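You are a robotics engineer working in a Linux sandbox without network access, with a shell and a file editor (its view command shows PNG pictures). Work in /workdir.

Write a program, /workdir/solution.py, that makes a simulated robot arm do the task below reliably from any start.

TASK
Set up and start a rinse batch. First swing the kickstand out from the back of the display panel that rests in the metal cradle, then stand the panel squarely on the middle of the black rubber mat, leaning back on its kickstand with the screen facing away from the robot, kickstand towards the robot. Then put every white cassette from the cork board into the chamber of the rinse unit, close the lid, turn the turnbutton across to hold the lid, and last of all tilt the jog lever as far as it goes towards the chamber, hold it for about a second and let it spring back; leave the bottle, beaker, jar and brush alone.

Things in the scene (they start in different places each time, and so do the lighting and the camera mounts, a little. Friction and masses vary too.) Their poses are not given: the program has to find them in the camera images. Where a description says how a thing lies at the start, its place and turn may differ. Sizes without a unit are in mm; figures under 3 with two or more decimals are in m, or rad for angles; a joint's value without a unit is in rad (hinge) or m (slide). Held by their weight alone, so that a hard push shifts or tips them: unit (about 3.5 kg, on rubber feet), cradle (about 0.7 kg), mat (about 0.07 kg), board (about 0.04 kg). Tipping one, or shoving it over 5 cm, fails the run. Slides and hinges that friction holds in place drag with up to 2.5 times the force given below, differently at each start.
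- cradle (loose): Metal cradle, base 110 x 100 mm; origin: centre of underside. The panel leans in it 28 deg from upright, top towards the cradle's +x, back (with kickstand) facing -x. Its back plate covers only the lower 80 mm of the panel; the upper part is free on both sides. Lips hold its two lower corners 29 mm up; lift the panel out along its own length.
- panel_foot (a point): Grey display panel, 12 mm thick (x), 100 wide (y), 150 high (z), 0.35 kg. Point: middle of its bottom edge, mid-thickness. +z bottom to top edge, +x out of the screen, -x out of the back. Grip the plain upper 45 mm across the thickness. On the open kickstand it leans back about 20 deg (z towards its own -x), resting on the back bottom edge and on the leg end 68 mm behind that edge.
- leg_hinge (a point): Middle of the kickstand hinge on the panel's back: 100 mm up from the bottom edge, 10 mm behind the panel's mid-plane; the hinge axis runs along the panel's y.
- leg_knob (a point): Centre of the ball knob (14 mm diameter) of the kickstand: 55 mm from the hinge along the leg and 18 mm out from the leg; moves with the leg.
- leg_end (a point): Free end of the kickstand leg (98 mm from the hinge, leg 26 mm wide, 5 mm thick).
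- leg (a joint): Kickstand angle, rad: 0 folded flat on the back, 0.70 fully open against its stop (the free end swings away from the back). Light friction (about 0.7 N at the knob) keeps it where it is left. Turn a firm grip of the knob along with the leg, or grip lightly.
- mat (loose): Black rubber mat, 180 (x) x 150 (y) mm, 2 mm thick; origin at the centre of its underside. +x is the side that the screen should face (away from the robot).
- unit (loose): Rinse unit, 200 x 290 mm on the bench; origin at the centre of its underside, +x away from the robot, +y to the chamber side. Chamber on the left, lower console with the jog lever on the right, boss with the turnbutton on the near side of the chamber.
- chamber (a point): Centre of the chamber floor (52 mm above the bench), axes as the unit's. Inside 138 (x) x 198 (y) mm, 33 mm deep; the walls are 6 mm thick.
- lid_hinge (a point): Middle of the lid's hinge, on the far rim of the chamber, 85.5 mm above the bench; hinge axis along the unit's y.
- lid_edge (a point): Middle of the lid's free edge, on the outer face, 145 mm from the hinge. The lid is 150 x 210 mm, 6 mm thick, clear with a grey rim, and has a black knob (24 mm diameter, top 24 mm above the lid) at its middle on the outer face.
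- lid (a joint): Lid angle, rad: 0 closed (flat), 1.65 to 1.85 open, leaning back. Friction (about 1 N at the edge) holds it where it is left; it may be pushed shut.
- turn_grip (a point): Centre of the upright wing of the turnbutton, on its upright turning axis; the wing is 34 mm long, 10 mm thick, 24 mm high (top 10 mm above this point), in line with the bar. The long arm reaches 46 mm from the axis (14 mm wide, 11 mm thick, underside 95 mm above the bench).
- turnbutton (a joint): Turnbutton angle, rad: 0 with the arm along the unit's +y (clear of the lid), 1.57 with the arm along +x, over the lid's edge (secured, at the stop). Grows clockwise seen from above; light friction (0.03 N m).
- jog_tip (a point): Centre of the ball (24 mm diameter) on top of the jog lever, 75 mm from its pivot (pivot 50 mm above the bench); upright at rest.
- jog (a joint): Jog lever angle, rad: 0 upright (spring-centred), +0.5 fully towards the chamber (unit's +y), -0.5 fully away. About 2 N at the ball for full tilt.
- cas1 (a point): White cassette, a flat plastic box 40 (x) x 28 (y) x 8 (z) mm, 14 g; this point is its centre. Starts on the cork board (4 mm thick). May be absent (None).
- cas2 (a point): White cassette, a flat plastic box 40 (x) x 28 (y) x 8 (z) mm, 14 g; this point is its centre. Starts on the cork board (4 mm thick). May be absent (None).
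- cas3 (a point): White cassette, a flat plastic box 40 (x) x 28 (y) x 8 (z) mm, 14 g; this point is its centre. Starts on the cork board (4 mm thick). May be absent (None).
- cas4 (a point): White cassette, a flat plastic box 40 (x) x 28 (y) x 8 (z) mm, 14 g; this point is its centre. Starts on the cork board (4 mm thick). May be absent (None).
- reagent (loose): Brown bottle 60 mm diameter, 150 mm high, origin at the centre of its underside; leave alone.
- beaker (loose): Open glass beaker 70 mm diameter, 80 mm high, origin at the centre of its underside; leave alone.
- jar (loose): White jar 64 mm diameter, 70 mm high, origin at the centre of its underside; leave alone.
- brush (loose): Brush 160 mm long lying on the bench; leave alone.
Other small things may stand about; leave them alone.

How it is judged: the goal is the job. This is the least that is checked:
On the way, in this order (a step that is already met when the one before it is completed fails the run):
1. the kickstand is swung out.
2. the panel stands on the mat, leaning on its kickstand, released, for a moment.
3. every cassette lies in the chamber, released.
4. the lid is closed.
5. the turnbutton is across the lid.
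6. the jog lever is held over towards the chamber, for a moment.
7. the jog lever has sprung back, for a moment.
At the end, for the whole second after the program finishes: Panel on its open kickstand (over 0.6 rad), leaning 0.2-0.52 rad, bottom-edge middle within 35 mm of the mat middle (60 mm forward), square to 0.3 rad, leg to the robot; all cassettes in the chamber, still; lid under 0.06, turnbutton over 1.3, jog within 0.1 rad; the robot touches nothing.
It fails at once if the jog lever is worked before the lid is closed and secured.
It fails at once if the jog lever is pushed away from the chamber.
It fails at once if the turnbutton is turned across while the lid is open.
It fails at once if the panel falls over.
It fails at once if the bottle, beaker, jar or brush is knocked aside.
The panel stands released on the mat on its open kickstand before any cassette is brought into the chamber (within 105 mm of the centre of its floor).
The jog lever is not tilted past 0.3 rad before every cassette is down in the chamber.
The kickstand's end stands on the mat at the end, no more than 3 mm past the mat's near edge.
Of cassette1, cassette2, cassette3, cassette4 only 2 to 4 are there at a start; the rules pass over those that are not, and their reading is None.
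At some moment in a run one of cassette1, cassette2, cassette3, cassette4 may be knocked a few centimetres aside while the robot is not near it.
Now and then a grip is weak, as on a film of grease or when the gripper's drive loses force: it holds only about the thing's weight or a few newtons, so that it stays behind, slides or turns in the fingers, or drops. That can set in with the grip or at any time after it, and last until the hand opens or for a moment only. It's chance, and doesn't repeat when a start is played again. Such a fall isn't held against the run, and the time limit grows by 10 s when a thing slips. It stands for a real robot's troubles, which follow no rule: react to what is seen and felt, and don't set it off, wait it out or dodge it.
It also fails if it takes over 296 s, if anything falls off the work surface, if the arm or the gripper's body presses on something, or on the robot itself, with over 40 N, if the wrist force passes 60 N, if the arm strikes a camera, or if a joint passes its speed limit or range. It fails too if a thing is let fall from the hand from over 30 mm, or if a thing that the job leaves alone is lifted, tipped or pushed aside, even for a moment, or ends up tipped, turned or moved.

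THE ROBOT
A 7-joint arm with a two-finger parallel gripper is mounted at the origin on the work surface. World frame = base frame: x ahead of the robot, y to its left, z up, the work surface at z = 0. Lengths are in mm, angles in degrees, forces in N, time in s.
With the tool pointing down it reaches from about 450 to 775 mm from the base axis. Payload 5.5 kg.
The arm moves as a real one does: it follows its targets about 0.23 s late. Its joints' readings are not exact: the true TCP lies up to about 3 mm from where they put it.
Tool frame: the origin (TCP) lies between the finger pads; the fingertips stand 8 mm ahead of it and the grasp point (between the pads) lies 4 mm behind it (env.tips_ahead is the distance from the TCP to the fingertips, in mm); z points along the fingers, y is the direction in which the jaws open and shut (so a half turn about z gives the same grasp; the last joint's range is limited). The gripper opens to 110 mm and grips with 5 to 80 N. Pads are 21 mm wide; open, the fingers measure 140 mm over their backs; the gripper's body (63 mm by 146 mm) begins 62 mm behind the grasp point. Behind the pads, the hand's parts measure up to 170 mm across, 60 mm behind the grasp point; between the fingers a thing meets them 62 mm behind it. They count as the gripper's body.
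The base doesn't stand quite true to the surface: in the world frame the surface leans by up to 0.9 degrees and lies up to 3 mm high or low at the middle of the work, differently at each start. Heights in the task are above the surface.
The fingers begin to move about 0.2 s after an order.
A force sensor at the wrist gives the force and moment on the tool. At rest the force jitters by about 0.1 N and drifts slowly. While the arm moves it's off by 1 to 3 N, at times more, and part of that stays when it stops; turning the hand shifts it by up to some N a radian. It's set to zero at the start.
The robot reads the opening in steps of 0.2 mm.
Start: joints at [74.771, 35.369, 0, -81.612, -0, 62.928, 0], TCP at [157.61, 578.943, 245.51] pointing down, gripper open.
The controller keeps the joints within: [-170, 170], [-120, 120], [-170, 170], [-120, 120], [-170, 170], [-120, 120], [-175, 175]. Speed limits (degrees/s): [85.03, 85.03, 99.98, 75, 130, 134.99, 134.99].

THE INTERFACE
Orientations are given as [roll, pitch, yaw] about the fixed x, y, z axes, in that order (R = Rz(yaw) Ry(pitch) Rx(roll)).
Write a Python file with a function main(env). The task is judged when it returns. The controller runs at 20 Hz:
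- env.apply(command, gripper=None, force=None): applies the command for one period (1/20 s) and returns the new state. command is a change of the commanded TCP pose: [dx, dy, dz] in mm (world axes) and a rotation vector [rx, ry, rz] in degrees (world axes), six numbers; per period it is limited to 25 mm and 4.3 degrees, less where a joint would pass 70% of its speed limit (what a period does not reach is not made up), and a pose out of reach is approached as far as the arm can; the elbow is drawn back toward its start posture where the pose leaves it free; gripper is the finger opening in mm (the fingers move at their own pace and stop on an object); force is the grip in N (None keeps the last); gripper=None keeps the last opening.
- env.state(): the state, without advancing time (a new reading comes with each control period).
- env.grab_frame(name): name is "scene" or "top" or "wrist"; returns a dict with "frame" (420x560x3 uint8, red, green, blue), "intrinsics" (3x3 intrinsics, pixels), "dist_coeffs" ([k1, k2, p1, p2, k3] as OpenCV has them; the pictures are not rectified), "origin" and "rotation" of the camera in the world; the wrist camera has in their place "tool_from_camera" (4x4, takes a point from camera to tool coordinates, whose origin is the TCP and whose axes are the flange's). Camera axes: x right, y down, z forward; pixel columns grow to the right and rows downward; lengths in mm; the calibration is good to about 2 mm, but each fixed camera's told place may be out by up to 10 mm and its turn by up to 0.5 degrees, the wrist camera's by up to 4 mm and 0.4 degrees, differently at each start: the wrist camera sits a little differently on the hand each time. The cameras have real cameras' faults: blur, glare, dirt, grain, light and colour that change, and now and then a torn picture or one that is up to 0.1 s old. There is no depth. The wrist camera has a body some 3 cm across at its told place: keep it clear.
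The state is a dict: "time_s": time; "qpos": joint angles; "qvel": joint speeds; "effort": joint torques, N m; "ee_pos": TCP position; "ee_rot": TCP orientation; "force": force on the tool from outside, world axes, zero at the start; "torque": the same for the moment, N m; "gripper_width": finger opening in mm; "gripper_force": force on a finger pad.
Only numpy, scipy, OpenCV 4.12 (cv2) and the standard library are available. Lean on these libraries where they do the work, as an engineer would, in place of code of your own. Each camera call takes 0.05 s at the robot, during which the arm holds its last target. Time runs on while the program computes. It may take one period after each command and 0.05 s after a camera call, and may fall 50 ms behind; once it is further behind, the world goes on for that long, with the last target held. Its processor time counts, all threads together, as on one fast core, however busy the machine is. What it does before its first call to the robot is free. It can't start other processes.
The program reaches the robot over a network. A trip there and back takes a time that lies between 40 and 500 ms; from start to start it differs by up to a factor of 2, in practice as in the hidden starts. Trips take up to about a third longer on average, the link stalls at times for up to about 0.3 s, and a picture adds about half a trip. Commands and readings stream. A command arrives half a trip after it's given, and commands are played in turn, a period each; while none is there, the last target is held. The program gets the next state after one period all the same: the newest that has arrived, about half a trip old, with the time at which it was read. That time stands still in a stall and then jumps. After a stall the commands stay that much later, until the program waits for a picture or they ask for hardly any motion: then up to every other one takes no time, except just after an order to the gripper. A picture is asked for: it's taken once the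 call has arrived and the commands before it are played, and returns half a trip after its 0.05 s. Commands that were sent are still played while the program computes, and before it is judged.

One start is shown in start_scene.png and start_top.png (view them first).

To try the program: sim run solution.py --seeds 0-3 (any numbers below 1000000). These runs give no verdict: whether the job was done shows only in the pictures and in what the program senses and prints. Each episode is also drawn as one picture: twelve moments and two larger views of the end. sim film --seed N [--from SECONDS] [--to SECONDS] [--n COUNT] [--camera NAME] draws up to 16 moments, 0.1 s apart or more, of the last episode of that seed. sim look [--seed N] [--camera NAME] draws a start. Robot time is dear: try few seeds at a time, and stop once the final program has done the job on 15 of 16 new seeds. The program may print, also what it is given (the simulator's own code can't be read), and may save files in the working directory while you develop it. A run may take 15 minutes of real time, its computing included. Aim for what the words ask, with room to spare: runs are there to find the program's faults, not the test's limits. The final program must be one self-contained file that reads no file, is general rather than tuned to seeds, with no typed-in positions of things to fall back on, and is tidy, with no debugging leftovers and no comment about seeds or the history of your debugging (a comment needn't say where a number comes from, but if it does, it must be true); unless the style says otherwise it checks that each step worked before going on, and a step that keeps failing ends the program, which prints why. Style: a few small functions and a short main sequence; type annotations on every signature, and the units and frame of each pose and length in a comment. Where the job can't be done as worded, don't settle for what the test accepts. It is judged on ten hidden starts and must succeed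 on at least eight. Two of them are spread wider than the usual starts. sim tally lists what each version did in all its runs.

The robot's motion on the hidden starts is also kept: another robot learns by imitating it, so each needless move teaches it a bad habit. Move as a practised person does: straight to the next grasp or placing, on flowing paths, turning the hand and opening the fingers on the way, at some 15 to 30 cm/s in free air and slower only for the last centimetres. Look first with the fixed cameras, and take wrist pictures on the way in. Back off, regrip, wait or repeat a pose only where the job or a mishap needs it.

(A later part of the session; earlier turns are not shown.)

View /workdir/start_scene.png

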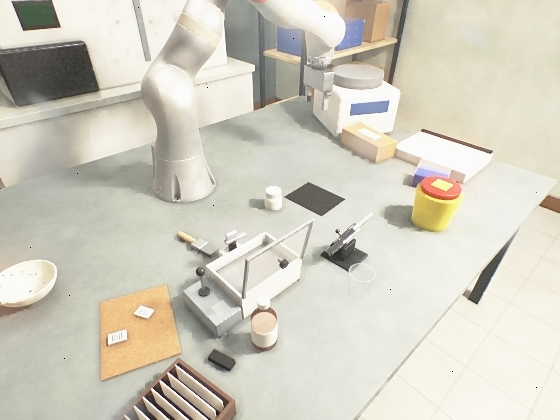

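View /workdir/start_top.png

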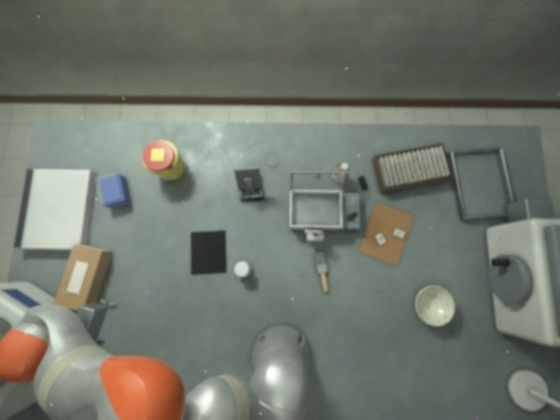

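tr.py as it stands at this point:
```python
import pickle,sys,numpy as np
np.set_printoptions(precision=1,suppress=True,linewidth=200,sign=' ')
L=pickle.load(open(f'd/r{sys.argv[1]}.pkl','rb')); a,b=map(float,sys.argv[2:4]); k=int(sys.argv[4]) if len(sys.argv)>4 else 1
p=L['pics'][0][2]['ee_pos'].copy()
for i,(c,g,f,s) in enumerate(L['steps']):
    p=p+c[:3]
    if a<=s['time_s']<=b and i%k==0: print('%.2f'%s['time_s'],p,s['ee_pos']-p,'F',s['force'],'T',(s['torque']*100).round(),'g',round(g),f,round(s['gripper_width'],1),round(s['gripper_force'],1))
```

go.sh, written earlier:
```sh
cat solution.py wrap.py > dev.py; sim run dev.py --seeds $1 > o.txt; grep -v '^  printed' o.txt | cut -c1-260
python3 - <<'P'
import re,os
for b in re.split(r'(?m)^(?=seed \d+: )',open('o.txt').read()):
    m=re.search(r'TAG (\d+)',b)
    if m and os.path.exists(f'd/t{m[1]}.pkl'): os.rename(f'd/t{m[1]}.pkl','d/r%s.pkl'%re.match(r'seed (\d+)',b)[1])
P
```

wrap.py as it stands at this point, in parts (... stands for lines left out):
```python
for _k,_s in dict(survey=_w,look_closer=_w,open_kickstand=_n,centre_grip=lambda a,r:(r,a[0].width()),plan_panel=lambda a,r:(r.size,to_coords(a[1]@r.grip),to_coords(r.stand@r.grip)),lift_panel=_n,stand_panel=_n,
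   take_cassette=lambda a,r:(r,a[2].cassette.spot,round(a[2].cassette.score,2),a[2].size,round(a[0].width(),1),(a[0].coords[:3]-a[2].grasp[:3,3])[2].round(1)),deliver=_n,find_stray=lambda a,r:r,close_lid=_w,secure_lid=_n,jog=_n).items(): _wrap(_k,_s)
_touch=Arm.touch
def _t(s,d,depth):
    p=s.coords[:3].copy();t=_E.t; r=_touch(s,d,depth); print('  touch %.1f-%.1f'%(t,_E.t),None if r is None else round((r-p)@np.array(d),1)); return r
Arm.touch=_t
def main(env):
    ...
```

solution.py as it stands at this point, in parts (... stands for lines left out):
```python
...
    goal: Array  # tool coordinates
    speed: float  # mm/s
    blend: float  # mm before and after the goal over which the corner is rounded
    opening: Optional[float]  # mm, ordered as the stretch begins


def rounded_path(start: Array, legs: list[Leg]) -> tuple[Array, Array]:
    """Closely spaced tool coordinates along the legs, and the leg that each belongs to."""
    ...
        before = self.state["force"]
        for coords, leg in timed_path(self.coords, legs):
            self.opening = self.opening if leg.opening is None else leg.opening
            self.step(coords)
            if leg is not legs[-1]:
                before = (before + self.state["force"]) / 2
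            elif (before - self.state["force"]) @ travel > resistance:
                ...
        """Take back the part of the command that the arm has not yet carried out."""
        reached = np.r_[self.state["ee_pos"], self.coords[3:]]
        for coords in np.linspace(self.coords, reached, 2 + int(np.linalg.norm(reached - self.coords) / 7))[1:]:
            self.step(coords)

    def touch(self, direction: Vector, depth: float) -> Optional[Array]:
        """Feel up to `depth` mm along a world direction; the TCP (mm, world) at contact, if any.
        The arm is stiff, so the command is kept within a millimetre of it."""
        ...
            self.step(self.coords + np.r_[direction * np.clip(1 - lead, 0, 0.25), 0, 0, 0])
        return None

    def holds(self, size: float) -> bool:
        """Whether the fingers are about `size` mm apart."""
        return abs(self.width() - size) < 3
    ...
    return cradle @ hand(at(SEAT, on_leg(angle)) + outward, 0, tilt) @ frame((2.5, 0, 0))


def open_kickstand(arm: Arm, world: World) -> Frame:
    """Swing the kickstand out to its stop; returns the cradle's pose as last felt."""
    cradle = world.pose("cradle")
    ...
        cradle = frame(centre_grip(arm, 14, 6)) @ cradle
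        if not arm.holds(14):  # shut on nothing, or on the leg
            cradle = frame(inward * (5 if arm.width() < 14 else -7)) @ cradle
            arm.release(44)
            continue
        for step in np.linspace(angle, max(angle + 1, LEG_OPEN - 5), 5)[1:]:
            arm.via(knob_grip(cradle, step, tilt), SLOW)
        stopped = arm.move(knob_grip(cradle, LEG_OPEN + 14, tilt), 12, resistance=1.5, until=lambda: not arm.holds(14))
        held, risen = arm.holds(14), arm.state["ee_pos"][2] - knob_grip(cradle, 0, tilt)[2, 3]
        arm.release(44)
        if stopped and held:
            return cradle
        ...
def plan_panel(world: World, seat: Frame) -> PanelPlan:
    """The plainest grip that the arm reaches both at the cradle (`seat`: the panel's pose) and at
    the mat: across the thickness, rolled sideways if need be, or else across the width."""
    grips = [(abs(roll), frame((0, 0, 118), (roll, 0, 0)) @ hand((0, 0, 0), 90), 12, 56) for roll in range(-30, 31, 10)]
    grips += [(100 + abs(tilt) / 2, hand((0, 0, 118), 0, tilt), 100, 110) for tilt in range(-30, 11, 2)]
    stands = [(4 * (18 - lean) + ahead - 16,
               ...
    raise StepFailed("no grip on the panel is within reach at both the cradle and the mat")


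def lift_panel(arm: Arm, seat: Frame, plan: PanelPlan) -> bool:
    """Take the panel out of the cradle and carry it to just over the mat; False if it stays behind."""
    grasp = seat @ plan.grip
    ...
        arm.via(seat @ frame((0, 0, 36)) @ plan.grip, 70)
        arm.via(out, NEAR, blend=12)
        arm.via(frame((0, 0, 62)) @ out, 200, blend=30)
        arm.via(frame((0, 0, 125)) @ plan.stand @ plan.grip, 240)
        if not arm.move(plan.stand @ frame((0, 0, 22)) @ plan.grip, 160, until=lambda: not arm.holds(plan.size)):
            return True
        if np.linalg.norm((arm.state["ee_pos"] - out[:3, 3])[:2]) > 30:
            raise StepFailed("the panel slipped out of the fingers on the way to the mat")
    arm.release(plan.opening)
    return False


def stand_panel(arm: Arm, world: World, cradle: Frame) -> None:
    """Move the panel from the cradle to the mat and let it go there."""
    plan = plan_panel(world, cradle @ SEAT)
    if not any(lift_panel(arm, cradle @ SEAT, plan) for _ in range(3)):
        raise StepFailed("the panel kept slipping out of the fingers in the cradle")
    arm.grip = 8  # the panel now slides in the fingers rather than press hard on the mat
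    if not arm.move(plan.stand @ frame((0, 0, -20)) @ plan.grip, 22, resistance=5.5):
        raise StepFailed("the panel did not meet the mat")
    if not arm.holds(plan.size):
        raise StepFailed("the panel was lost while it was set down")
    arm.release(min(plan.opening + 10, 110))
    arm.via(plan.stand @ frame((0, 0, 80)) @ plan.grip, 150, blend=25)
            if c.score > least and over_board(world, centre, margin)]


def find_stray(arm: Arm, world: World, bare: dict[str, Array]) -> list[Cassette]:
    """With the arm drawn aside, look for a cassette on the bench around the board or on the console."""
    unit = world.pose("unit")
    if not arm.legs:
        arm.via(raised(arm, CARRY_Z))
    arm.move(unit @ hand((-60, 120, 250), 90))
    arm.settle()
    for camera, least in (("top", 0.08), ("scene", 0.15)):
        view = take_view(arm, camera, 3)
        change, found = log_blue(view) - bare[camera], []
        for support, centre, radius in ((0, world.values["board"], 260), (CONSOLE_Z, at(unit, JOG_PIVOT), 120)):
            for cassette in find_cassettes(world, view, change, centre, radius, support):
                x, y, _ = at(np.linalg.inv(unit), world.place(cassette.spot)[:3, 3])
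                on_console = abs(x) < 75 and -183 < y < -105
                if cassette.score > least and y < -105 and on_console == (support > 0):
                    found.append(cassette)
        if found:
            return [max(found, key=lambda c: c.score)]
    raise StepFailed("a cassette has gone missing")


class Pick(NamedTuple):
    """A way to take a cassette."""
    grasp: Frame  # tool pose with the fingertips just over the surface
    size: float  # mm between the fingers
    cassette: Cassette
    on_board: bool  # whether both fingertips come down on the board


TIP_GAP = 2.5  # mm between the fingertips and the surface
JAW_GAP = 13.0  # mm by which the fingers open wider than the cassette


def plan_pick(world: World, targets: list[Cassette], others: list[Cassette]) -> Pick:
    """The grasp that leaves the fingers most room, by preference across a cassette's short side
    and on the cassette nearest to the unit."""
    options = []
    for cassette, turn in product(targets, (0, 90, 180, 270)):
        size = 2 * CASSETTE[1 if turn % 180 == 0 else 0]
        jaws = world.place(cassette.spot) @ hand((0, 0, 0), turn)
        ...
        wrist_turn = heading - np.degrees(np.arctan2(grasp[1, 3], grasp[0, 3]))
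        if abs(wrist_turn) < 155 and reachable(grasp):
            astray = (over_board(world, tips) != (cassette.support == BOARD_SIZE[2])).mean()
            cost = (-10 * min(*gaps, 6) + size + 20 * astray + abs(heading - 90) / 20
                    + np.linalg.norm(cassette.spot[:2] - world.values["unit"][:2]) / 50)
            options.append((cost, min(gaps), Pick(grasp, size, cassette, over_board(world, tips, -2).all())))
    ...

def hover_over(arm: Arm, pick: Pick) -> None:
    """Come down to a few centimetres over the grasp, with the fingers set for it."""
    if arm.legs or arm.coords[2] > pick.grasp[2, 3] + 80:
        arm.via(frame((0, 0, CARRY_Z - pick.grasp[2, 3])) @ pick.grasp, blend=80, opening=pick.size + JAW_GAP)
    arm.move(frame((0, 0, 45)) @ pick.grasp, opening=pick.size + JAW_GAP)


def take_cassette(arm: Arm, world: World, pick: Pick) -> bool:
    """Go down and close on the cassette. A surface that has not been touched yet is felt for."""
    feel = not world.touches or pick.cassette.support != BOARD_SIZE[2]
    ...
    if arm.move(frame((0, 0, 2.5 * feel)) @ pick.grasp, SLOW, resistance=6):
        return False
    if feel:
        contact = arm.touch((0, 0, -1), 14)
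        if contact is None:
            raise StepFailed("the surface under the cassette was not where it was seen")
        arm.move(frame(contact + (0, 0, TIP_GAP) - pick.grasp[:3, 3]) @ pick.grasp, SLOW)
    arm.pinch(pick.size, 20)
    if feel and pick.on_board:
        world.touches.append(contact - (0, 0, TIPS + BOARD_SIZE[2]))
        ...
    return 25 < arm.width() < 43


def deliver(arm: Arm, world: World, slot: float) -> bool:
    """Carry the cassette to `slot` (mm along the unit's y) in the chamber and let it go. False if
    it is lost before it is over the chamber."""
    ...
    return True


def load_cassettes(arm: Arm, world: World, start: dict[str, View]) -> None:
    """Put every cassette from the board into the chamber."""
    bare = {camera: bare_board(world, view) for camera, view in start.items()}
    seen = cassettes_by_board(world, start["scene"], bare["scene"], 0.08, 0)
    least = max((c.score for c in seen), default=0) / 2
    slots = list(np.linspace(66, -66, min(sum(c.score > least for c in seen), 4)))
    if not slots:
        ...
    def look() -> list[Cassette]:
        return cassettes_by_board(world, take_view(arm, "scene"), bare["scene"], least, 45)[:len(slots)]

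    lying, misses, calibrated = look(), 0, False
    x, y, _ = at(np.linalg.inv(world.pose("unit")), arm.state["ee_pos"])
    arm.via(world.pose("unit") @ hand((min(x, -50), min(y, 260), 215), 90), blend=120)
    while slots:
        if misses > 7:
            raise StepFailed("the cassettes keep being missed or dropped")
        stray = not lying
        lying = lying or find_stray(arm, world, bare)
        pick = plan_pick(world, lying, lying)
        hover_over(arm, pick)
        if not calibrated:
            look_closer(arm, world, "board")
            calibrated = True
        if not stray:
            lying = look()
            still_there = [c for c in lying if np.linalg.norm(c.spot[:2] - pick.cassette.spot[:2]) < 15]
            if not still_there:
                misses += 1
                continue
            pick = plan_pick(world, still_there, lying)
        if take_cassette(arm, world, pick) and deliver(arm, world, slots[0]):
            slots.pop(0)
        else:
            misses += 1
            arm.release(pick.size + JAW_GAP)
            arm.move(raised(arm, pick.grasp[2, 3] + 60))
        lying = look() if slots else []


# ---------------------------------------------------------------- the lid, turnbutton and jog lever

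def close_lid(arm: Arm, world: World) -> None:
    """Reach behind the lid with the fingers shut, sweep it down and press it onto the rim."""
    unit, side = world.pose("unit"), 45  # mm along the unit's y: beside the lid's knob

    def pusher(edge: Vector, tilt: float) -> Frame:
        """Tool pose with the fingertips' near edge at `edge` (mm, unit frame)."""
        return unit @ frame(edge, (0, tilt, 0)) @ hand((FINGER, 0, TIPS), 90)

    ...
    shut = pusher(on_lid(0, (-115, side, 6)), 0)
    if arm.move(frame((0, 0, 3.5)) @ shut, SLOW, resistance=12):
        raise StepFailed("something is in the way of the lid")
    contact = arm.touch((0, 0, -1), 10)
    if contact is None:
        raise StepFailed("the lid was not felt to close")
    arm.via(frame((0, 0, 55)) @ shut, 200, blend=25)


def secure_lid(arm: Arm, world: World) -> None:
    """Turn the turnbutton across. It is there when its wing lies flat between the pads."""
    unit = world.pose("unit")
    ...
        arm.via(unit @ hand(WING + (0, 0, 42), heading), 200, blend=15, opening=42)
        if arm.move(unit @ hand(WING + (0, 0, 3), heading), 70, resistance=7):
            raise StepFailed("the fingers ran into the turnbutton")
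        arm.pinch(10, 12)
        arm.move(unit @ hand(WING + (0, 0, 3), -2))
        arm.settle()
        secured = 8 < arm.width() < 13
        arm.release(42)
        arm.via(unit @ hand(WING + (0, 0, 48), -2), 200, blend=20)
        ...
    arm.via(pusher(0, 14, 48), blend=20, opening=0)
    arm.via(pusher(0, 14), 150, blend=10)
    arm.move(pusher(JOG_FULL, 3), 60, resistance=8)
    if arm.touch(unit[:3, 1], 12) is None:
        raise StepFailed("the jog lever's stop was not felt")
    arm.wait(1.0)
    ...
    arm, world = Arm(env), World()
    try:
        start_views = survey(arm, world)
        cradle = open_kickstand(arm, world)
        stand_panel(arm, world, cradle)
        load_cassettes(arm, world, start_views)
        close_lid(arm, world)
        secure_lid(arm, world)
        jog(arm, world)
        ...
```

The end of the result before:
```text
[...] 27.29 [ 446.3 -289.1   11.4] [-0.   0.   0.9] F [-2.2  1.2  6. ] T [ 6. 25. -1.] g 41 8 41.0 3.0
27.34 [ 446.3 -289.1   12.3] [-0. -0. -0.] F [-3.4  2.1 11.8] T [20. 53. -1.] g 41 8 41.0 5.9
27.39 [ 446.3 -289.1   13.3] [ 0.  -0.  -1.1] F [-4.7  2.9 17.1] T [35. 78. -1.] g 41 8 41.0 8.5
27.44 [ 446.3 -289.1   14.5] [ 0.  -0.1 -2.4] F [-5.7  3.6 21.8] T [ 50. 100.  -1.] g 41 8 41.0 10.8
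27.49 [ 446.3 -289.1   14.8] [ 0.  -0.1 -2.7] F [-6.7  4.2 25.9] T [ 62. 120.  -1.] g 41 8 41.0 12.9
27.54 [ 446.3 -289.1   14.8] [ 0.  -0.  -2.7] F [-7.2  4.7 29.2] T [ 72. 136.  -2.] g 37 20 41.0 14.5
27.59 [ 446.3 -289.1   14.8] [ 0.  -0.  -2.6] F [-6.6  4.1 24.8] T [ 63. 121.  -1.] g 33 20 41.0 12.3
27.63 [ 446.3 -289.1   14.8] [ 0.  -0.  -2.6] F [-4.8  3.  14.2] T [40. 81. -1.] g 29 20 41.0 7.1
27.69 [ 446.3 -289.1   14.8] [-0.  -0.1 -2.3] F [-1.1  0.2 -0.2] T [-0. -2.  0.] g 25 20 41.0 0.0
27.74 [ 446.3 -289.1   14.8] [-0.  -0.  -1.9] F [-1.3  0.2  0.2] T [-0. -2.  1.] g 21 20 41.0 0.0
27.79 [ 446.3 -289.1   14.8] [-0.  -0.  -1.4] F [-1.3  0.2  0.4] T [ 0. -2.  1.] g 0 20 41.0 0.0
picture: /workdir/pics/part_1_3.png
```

```bash
cd /workdir; python3 tr.py 1 44.5 49.2 3 | cut -c1-100; cat > ed.py <<'E'
s=open('solution.py').read()
def rep(a,b):
    global s
    assert s.count(a)==1,(s.count(a),a)
    s=s.replace(a,b)
def between(a,b,new):
    global s
    i=s.index(a); j=s.index(b,i); s=s[:i]+new+s[j:]
def save(): open('solution.py','w').write(s)
E
python3 - <<'E'
from ed import *
rep('''    opening: Optional[float]  # mm, ordered as the stretch begins
''','''    opening: Optional[float]  # mm, ordered as the stretch begins
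    grip: Optional[float]  # N, likewise
''')
between("    def via(","    def move(",'''    def via(self, pose: Frame, speed: float = FAST, blend: float = 50, opening: Optional[float] = None,
            grip: Optional[float] = None) -> None:
        """Add a tool pose that the next move passes without stopping (mm/s, mm, mm, N)."""
        self.legs.append(Leg(to_coords(pose), speed, blend, opening, grip))

''')
rep("            self.step(coords)\n            if leg is not","            self.grip = leg.grip or self.grip\n            self.step(coords)\n            if leg is not")
between("    def touch(","    def holds(",'''    def touch(self, direction: Vector, depth: float, lead: float, back: float) -> Optional[Array]:
        """Feel up to `depth` mm along a world direction and draw back `back` mm on contact; returns
        the TCP (mm, world) at contact, if any. The arm is stiff, so the force is bounded by never
        commanding more than `lead` mm ahead of it."""
        direction, start, before = np.asarray(direction), self.coords[:3], self.state["force"]
        for _ in range(160):
            reached = self.state["ee_pos"]
            if (before - self.state["force"]) @ direction > 4.5:
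                self.step(np.r_[reached - back * direction, self.coords[3:]])
                return reached
            if (reached - start) @ direction > depth:
                break
            ahead = (self.coords[:3] - reached) @ direction
            self.step(self.coords + np.r_[direction * np.clip(lead - ahead, 0, lead / 4), 0, 0, 0])
        return None

    def twist(self, angle: float) -> None:
        """Turn the hand by `angle` degrees about the upright, giving way to whatever it holds."""
        heading = self.coords[5]
        for share in np.linspace(0, 1, 8 + int(abs(angle) / 3)):
            loaded = np.linalg.norm(self.state["force"]) > 4
            position = self.state["ee_pos"] + 0.02 * self.state["force"] if loaded else self.coords[:3]
            self.step(np.r_[position, self.coords[3:5], heading + angle * (share + np.sin(share * np.pi / 2) ** 2) / 2])

''')
rep("frame((0, 0, 118), (roll","frame((0, 0, 122), (roll")
between("        arm.via(frame((0, 0, 125)) @ plan.stand","def stand_panel",'''        arm.via(frame((0, 0, 125)) @ plan.stand @ plan.grip, 240)
        # With a light grip the panel slides in the fingers rather than press hard on the mat.
        arm.via(plan.stand @ frame((0, 0, 45)) @ plan.grip, 180, grip=8)
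        arm.move(plan.stand @ frame((0, 0, 11)) @ plan.grip, 90, until=lambda: not arm.holds(plan.size))
        if arm.holds(plan.size):
            return True
        if np.linalg.norm((arm.state["ee_pos"] - out[:3, 3])[:2]) > 30:
            raise StepFailed("the panel slipped out of the fingers on the way to the mat")
    arm.release(plan.opening)
    return False


''')
between("    if not any(lift_panel","    if not arm.holds(plan.size):\n        raise StepFailed(\"the panel was lost",'''    unloaded = arm.state["force"][2]
    if not any(lift_panel(arm, cradle @ SEAT, plan) for _ in range(3)):
        raise StepFailed("the panel kept slipping out of the fingers in the cradle")
    landed = min(arm.state["force"][2], unloaded) + 3.5  # N: the mat has taken the panel's weight
    if not arm.move(plan.stand @ frame((0, 0, -16)) @ plan.grip, 14, until=lambda: arm.state["force"][2] > landed):
        raise StepFailed("the panel did not meet the mat")
''')
rep("    arm.release(44)\n        if stopped","    arm.release(44)\n        if stopped")
rep('''        contact = arm.touch((0, 0, -1), 14)
''','''        contact = arm.touch((0, 0, -1), 14, 1, TIP_GAP)
''')
rep('''        arm.move(frame(contact + (0, 0, TIP_GAP) - pick.grasp[:3, 3]) @ pick.grasp, SLOW)
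    arm.pinch(pick.size, 20)''','''    arm.pinch(pick.size, 12)''')
rep('''    contact = arm.touch((0, 0, -1), 10)
    if contact is None:''','''    if arm.touch((0, 0, -1), 10, 1.6, 3) is None:''')
rep("arm.touch(unit[:3, 1], 12)","arm.touch(unit[:3, 1], 14, 2, -0.2)")
rep('''        arm.pinch(10, 12)
        arm.move(unit @ hand(WING + (0, 0, 3), -2))
        arm.settle()
''','''        arm.pinch(10, 10)
        arm.twist(-2 - heading)
        arm.wait(0.4)
''')
# cassettes
between("def find_stray","class Pick",'''def find_stray(arm: Arm, world: World, bare: dict[str, Array]) -> list[Cassette]:
    """With the arm drawn aside, look for a cassette on the bench around the board or on the console."""
    unit = world.pose("unit")
    if not arm.legs:
        arm.via(raised(arm, CARRY_Z))
    arm.move(unit @ hand((-70, 170, 250), 90))
    arm.settle()
    for camera, least in (("top", 0.09), ("scene", 0.15)):
        view = take_view(arm, camera, 3)
        change, found = log_blue(view) - bare[camera], []
        for support, centre, radius in ((0, world.values["board"], 280), (CONSOLE_Z, at(unit, JOG_PIVOT), 120)):
            for cassette in find_cassettes(world, view, change, centre, radius, support):
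                x, y, _ = at(np.linalg.inv(unit), world.place(cassette.spot)[:3, 3])
                on_console, on_bench = abs(x) < 75 and -183 < y < -105, y < -183 or (x < -75 and y < -50)
                if cassette.score > least and (on_console if support else on_bench):
                    found.append(cassette)
        if found:
            return [max(found, key=lambda c: c.score)]
    return []


def clutter_map(world: World, top: View) -> Callable[[Array], Array]:
    """A function that gives, for points on the bench (mm, world), the distance (mm) to the nearest
    outline of anything other than the board and its cassettes."""
    plane, half, cell = world.pose("board"), 120, 3
    flat = cv2.GaussianBlur(overhead(world, top, log_grey(top.image), plane, half, cell), (0, 0), 1)
    y, x = np.abs(np.mgrid[-half:half + 1, -half:half + 1]) * cell
    edges = (np.hypot(*np.gradient(flat)) > 0.035) & ((x > BOARD_SIZE[0] + 10) | (y > BOARD_SIZE[1] + 10))
    room = cell * cv2.distanceTransform((~edges).astype("u1"), cv2.DIST_L2, 3)

    def lookup(points: Array) -> Array:
        column, row, _ = np.clip(at(np.linalg.inv(plane), points) / cell + half, 0, 2 * half).round().astype(int).T
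        return room[row, column]

    return lookup


''')
rep("def plan_pick(world: World, targets: list[Cassette], others: list[Cassette]) -> Pick:","def plan_pick(world: World, targets: list[Cassette], others: list[Cassette], clutter: Callable[[Array], Array]) -> Pick:")
rep("cost = (-10 * min(*gaps, 6) + size + 20 * astray + abs(heading - 90) / 20","cost = (-10 * min(*gaps, 6) - 3 * min(*clutter(tips), 10) + size + 20 * astray + abs(heading - 90) / 20")
between("    if arm.legs or arm.coords[2] >","    arm.move(frame((0, 0, 45)) @ pick.grasp",'''    high = arm.legs or arm.coords[2] > CARRY_Z - 10
    if high or np.linalg.norm(arm.coords[:2] - pick.grasp[:2, 3]) > 25:
        rise = CARRY_Z - pick.grasp[2, 3] if high else 90
        arm.via(frame((0, 0, rise)) @ pick.grasp, blend=80, opening=pick.size + JAW_GAP)
''')
between("def deliver(","def load_cassettes",'''def deliver(arm: Arm, world: World, slot: float, height: float) -> bool:
    """Carry the cassette to `slot` (mm along the unit's y) and let it go `height` mm over the
    chamber's floor. False if it is lost before it is down between the walls."""
    unit, size = world.pose("unit"), arm.width()
    drop = unit @ hand((-15, slot, FLOOR_Z + height + TIP_GAP + TIPS), 90)
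    arm.via(raised(arm, CARRY_Z), blend=60)
    arm.via(unit @ hand((-25, slot, CARRY_Z), 90), blend=55)
    arm.via(frame((0, 0, 16)) @ drop, 180)
    arm.move(drop, SLOW, resistance=6, until=lambda: arm.width() < size - 8)
    if np.linalg.norm(arm.state["ee_pos"] - drop[:3, 3]) > 45:
        return False
    arm.release(size + 10)
    arm.via(raised(arm, CARRY_Z), blend=45)
    return True


''')
between("    lying, misses, calibrated =","# ---------------------------------------------------------------- the lid",'''    lying, misses, calibrated = look(), 0, False
    fell_by_chamber = 0  # cassettes lost so near the chamber that they may lie anywhere in it
    x, y, _ = at(np.linalg.inv(world.pose("unit")), arm.state["ee_pos"])
    arm.via(world.pose("unit") @ hand((min(x, -50), min(y, 260), 215), 90), blend=120)
    while slots:
        if misses > 7:
            raise StepFailed("the cassettes keep being missed or dropped")
        stray = not lying
        lying = lying or find_stray(arm, world, bare)
        if not lying:
            if len(slots) > fell_by_chamber:
                raise StepFailed("a cassette has gone missing")
            return
        pick = plan_pick(world, lying, lying, clutter)
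        hover_over(arm, pick)
        if not calibrated:
            look_closer(arm, world, "board")
            calibrated = True
        if not stray:
            lying = look()
            still_there = [c for c in lying if np.linalg.norm(c.spot[:2] - pick.cassette.spot[:2]) < 15]
            if not still_there:
                misses += 1
                continue
            pick = plan_pick(world, still_there, lying, clutter)
        if take_cassette(arm, world, pick) and deliver(arm, world, slots[0], 12 if fell_by_chamber else 3):
            slots.pop(0)
        else:
            misses += 1
            fell_by_chamber += np.linalg.norm(arm.state["ee_pos"][:2] - world.values["unit"][:2]) < 170
            arm.release(pick.size + JAW_GAP)
            arm.move(raised(arm, pick.grasp[2, 3] + 60))
            arm.settle()
        lying = look() if slots else []


''')
rep('''    least = max((c.score''','''    clutter = clutter_map(world, start["top"])
    least = max((c.score''')
save()
E
sed -i 's/def _t(s,d,depth):/def _t(s,d,*a):/; s/_touch(s,d,depth)/_touch(s,d,*a)/' wrap.py
cat >> wrap.py <<'E'
        F=np.array([[s[3]['time_s'],np.linalg.norm(s[3]['force'])] for s in _L['steps']])
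        print('peaks',{n:round(F[(F[:,0]>a)&(F[:,0]<=b+.3),1].max()) for n,a,b in _L['marks'] if n in('open_kickstand','lift_panel','stand_panel','close_lid','secure_lid','jog')},'cas',[round(F[(F[:,0]>a+.4)&(F[:,0]<=b+.3),1].max()) for n,a,b in _L['marks'] if n in('take_cassette','deliver')])
E
bash go.sh 2,5,12,24
```

```text
44.53 [ 552.6   46.4  187.8] [ 60.9   6.4  20.9] F [ 1.7  0.6  2.2] T [ 2.  2. -0.] g 0 20 0.4 0.8
44.69 [ 536.    44.7  173.3] [ 55.1   5.7  31.1] F [-0.1  0.2  0.8] T [ 1. -5. -0.] g 0 20 0.4 0.9
44.84 [ 522.7   43.4  157. ] [ 53.6   5.5  42.8] F [ 3.2  0.1 -0.7] T [  0. -25.   1.] g 0 20 0.4 0.
44.99 [ 511.3   42.2  136.6] [ 50.5   5.2  55.8] F [ 1.  -0.7  1.4] T [ -3. -10.  -0.] g 0 20 0.4 0.
45.14 [ 505.3   41.6  120.1] [ 40.6   4.1  60.3] F [ 0.7  0.7  3.1] T [-2. -2. -0.] g 0 20 0.4 0.8
45.29 [ 503.6   41.4  113.3] [ 27.6   2.8  52.1] F [ 0.8  0.6  2.3] T [-10.   5.   1.] g 0 20 0.4 0.
45.44 [ 502.4   41.3  106.7] [ 16.7   1.7  40.8] F [-1.4 -0.5  2.8] T [-12.  11.   2.] g 0 20 0.4 0.
45.59 [ 501.7   41.3  102.9] [  8.8   0.9  27.4] F [ 1.5 -0.5  0.4] T [  0. -23.   1.] g 0 20 0.4 0.
45.74 [ 501.7   41.3  102.9] [  4.3   0.4  16.3] F [ 1.  -0.4  0.6] T [  0. -21.   1.] g 0 20 0.4 0.
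45.89 [ 501.7   41.3  102.9] [ 2.1  0.2  8.3] F [ 0.8 -0.1  0.5] T [  1. -19.   1.] g 0 20 0.4 0.4
46.03 [ 501.7   41.3  102.9] [ 0.8  0.1  3.2] F [ 1.1  0.4  0.6] T [  1. -17.   0.] g 0 20 0.4 0.4
46.19 [ 501.7   41.3  102.9] [ 0.3  0.   0.9] F [ 0.9  0.3  0.5] T [  1. -17.   0.] g 0 20 0.4 0.4
46.34 [ 501.7   41.3  102.4] [ 0.1  0.   0.8] F [ 0.9  0.3  0.8] T [  1. -16.  -0.] g 0 20 0.4 0.4
46.49 [ 501.7   41.3  102.1] [ 0.1  0.   1. ] F [ 0.9  0.3  1.1] T [  1. -19.  -0.] g 0 20 0.4 0.4
46.64 [ 501.7   41.3  102. ] [ 0.1  0.   1. ] F [ 0.9  0.1  1. ] T [  1. -17.  -1.] g 0 20 0.4 0.4
46.79 [ 501.7   41.3  101.8] [ 0.1  0.   0.9] F [ 0.9  0.2  1. ] T [  1. -13.   1.] g 0 20 0.4 0.4
46.93 [ 501.7   41.3  101.4] [ 0.   0.   0.9] F [ 0.7  0.3  1.2] T [  0. -11.   0.] g 0 20 0.4 0.4
47.09 [ 501.7   41.3  101.2] [ 0.  -0.   0.9] F [ 0.8  0.2  1.1] T [ 0. -8.  0.] g 0 20 0.4 0.4
47.23 [ 501.7   41.3  101. ] [ 0.   0.   0.9] F [ 0.5  0.2  1.2] T [-1. -6.  0.] g 0 20 0.4 0.4
47.39 [ 501.7   41.3  100.8] [ 0.  -0.   0.9] F [ 0.3 -0.   1.1] T [-1. -3.  1.] g 0 20 0.4 0.4
47.54 [ 501.7   41.3  100.5] [-0.  -0.   0.9] F [ 0.2  0.1  1.2] T [-2.  1.  1.] g 0 20 0.4 0.4
47.69 [ 501.7   41.3  100.2] [ 0. -0.  1.] F [-0.  0.  1.] T [-2.  3.  1.] g 0 20 0.4 0.4
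47.84 [ 501.7   41.3  100. ] [ 0.   0.   0.9] F [-0.   0.   1.3] T [-2.  5.  1.] g 0 20 0.4 0.4
47.99 [ 501.7   41.3   99.8] [-0.  -0.   0.9] F [-0.1  0.   1.2] T [-3.  8.  1.] g 0 20 0.4 0.4
48.14 [ 501.7   41.3   99.5] [-0.1 -0.   0.9] F [-0.2  0.   1.2] T [-3. 11.  1.] g 0 20 0.4 0.4
48.29 [ 501.7   41.3   99.2] [-0.  -0.   0.9] F [-0.4  0.1  1.3] T [-4. 14.  1.] g 0 20 0.4 0.4
48.44 [ 501.7   41.3   99. ] [-0.1 -0.   0.9] F [-0.5 -0.   1.4] T [-4. 15.  1.] g 0 20 0.4 0.4
48.59 [ 501.7   41.3   98.7] [-0.1 -0.   0.9] F [-0.4  0.   1.6] T [-3. 16.  1.] g 0 20 0.4 0.5
48.74 [ 501.7   41.3   99.4] [ 0.  -0.  -0.1] F [-2.8 -0.  10.4] T [-2. 59.  1.] g 0 20 0.4 5.0
48.89 [ 501.7   41.3  108.5] [-0.   0.  -9.3] F [-5.2 -0.1 19.3] T [ -4. 107.  -0.] g 0 20 0.4 9.5
49.04 [ 501.4   41.1  134.4] [  0.2   0.1 -34. ] F [ 0.6 -0.2 -0.4] T [-0. -3.  0.] g 0 20 0.4 0.0
49.19 [ 491.1   32.8  153.9] [ 10.5   8.5 -44.2] F [ 0.7 -0.3 -1.7] T [ 1. -3.  0.] g 42 20 0.4 0.0
seed 2: ran (74.43 s, 2.04 s of it while the program computed)
  peaks (forces smoothed over 0.04 s; joint_speed as a share of its limit): {'wrist_N': 24.91, 'joint_speed': 0.58}
    survey 0.0-0.0 {'bench': [0.6, 0.4, -0.2], 'mat': [342.3, 266.4, 0.4], 'unit': [606.4, -69.1, -5.5], 'cradle': [556.1, 171.0, -26.0]}
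    look_closer 4.7-5.5 {'bench': [0.6, 0.5, 0.3], 'mat': [346.0, 265.5, 0.6], 'unit': [608.7, -68.7, -5.2], 'cradle': [561.1, 172.5, -24.9]}
    centre_grip 7.4-8.2 (array([0., 0., 0.]), 13.216000000000001)
    open_kickstand 0.0-10.4 
    plan_panel 10.4-10.4 (12, array([587.5, 159.4, 132.5,  -7.2,  33.3,  70.3]), array([330.6, 264.3, 123.7, -19.7, -17.2,  87.4]))
    centre_grip 13.4-14.4 (array([0., 0., 0.]), 12.319999999999999)
    lift_panel 10.4-18.7 True
    stand_panel 10.4-20.9 
    look_closer 25.3-25.9 {'bench': [-0.3, 0.6, 0.3], 'mat': [345.4, 265.4, 0.3], 'unit': [607.1, -70.1, -5.5], 'cradle': [560.9, 172.8, -24.5]}
      touch 27.8-31.1 6.4
    take_cassette 25.9-31.9 (True, array([ 439. , -332.1,   72. ]), 0.44, np.float64(28.0), 28.2, np.float64(-1.4))
    deliver 31.9-35.4 True
    take_cassette 39.2-41.1 (True, array([ 513.6, -364.1,  132. ]), 0.53, np.float64(28.0), 28.9, np.float64(0.0))
    deliver 41.1-45.3 True
    take_cassette 49.1-50.8 (True, array([ 460.2, -426.4,  132. ]), 0.54, np.float64(28.0), 27.8, np.float64(0.0))
    deliver 50.8-54.9 True
      touch 58.9-60.9 3.6
    close_lid 54.9-60.9 {'bench': [-0.7, 0.7, 0.1], 'mat': [345.4, 265.6, 0.3], 'unit': [607.2, -69.9, -5.6], 'cradle': [561.1, 172.9, -24.4]}
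    secure_lid 60.9-65.8 
      touch 68.1-69.8 3.8
    jog 65.8-72.8 
    The rinse batch is started.
    TAG 349726 wrist 90.0
    peaks {'open_kickstand': 5, 'lift_panel': 17, 'stand_panel': 17, 'close_lid': 26, 'secure_lid': 26, 'jog': 13} cas [21, 3, 10, 3, 9, 3]
seed 5: ran (82.87 s, 1.77 s of it while the program computed)
  peaks (forces smoothed over 0.04 s; joint_speed as a share of its limit): {'wrist_N': 26.36, 'joint_speed': 0.55}
    survey 0.0-0.0 {'bench': [0.3, 0.8, 0.1], 'mat': [666.2, 205.0, 2.3], 'unit': [606.4, -25.3, -3.0], 'cradle': [474.4, 287.9, -13.3]}
    look_closer 4.3-4.9 {'bench': [0.4, 0.9, 0.0], 'mat': [666.7, 207.3, 2.3], 'unit': [607.2, -22.9, -2.9], 'cradle': [475.0, 290.0, -13.1]}
    centre_grip 6.5-7.3 (array([0., 0., 0.]), 13.216000000000001)
    open_kickstand 0.0-9.5 
    plan_panel 9.5-9.5 (12, array([502.8, 281.5, 135.4,   7.2,  27.3,  77.1]), array([650.7, 204.8, 123.4,   1.6, -18. ,  92.2]))
    centre_grip 12.4-13.4 (array([0., 0., 0.]), 12.768)
    lift_panel 9.5-16.6 True
    stand_panel 9.5-18.6 
    look_closer 23.2-23.7 {'bench': [0.7, 0.8, 0.0], 'mat': [667.9, 205.3, 2.3], 'unit': [608.1, -25.1, -3.0], 'cradle': [476.1, 288.2, -13.2]}
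      touch 25.2-28.2 6.7
    take_cassette 23.7-28.8 (True, array([ 543.9, -409.5,  172. ]), 0.49, np.float64(28.0), 28.0, np.float64(-1.7))
    deliver 28.8-32.9 True
    take_cassette 36.5-38.5 (True, array([ 446.9, -467.6,  172. ]), 0.52, np.float64(28.0), 27.8, np.float64(0.0))
    deliver 38.5-42.8 True
    take_cassette 46.7-48.5 (True, array([ 523.7, -480.5,  148. ]), 0.56, np.float64(28.0), 28.0, np.float64(0.0))
    deliver 48.5-52.7 True
    take_cassette 56.5-58.5 (True, array([ 404.7, -401.5,  128. ]), 0.47, np.float64(28.0), 27.8, np.float64(0.0))
    deliver 58.5-62.8 True
      touch 66.8-68.8 4.3
    close_lid 62.8-68.8 {'bench': [-0.5, 0.9, 0.0], 'mat': [667.3, 206.3, 2.3], 'unit': [607.2, -24.2, -3.0], 'cradle': [475.3, 289.3, -13.2]}
    secure_lid 68.8-73.8 
      touch 76.1-78.1 3.9
    jog 73.8-81.2 
    The rinse batch is started.
    TAG 352603 wrist 0.0
    peaks {'open_kickstand': 6, 'lift_panel': 27, 'stand_panel': 27, 'close_lid': 18, 'secure_lid': 28, 'jog': 15} cas [15, 3, 9, 3, 7, 3, 10, 7]
seed 12: ran (69.87 s, 1.43 s of it while the program computed)
  peaks (forces smoothed over 0.04 s; joint_speed as a share of its limit): {'wrist_N': 20.98, 'joint_speed': 0.58}
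    survey 0.0-0.0 {'bench': [-0.9, -0.4, -0.3], 'mat': [344.5, 285.0, 9.6], 'unit': [599.7, -57.5, -4.6], 'cradle': [552.9, 347.0, 28.2]}
    look_closer 4.0-4.7 {'bench': [-1.3, -0.2, -0.4], 'mat': [347.6, 284.8, 9.7], 'unit': [603.7, -56.8, -4.5], 'cradle': [555.9, 347.4, 28.3]}
    centre_grip 6.4-7.3 (array([0., 0., 0.]), 13.216000000000001)
    open_kickstand 0.0-9.6 
    plan_panel 9.6-9.6 (100, array([578.4, 360.6, 124.6, -11.6,  20.7,  28.2]), array([368.1, 289. , 116.2,   1.4, -10.3,   9.7]))
    centre_grip 11.7-12.3 (array([0., 0., 0.]), 100.128)
    lift_panel 9.6-16.8 True
    stand_panel 9.6-18.7 
    look_closer 23.4-24.0 {'bench': [-0.7, -0.3, -0.4], 'mat': [348.5, 282.6, 9.6], 'unit': [604.5, -59.8, -4.5], 'cradle': [557.2, 345.2, 28.3]}
      touch 27.0-29.0 3.5
    take_cassette 26.0-29.9 (True, array([ 458.1, -401. ,    0. ]), 0.33, np.float64(28.0), 27.8, np.float64(1.5))
    deliver 29.9-33.9 True
    take_cassette 37.1-39.0 (True, array([ 357.5, -354.3,   44. ]), 0.35, np.float64(28.0), 28.4, np.float64(0.0))
    deliver 39.0-42.5 True
    take_cassette 45.4-47.1 (True, array([ 503.7, -412.1,   24. ]), 0.38, np.float64(28.0), 27.8, np.float64(0.0))
    deliver 47.1-50.5 True
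      touch 54.5-56.3 3.1
    close_lid 50.5-56.3 {'bench': [0.3, -0.4, -0.4], 'mat': [349.3, 281.7, 9.7], 'unit': [605.3, -60.4, -4.5], 'cradle': [557.7, 344.3, 28.3]}
    secure_lid 56.3-61.1 
      touch 63.4-65.2 4.1
    jog 61.1-68.2 
    The rinse batch is started.
    TAG 345043 wrist 0.0
    peaks {'open_kickstand': 6, 'lift_panel': 7, 'stand_panel': 16, 'close_lid': 22, 'secure_lid': 22, 'jog': 14} cas [15, 4, 10, 13, 9, 3]
seed 24: stopped at 39.98 s: the force at the wrist passed 60 N (39.98 s, 1.82 s of it while the program computed)
  peaks (forces smoothed over 0.04 s; joint_speed as a share of its limit): {'wrist_N': 60.68, 'joint_speed': 0.58}
    survey 0.0-0.0 {'bench': [0.6, 0.4, -0.3], 'mat': [348.9, 375.4, 6.7], 'unit': [517.7, 75.6, 0.4], 'cradle': [537.7, 317.4, -5.8]}
    look_closer 4.4-4.9 {'bench': [-1.5, 0.6, -0.7], 'mat': [354.9, 370.6, 6.4], 'unit': [523.8, 69.9, 0.3], 'cradle': [545.7, 311.7, -6.7]}
    centre_grip 6.7-7.5 (array([0., 0., 0.]), 13.216000000000001)
    open_kickstand 0.0-9.6 
    plan_panel 9.6-9.6 (12, array([572.3, 307. , 132.7,   3.8,  27.1,  83.5]), array([337.6, 367.5, 119.6,   2.6, -18.6,  96.4]))
    centre_grip 12.5-13.4 (array([0., 0., 0.]), 12.544)
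    lift_panel 9.6-17.5 True
    stand_panel 9.6-19.3 
    look_closer 23.4-24.1 {'bench': [-0.9, 0.5, -0.7], 'mat': [355.0, 370.3, 6.4], 'unit': [523.4, 68.6, 0.3], 'cradle': [545.7, 311.5, -6.8]}
      touch 25.9-28.3 4.8
    take_cassette 24.1-28.9 (True, array([ 461.8, -273.3,   84. ]), 0.42, np.float64(28.0), 27.8, np.float64(0.2))
    deliver 28.9-32.4 True
    take_cassette 35.2-36.9 (True, array([ 564.9, -227.8,   64. ]), 0.55, np.float64(28.0), 27.8, np.float64(0.0))
    TAG 349423 wrist 164.0
    peaks {'open_kickstand': 5, 'lift_panel': 23, 'stand_panel': 23} cas [25, 3, 10]
seed 2 drawn, picture: /workdir/pics/film_56_2.png
seed 5 drawn, picture: /workdir/pics/film_56_5.png
seed 12 drawn, picture: /workdir/pics/film_56_12.png
seed 24 drawn, picture: /workdir/pics/film_56_24.png
4 run
```

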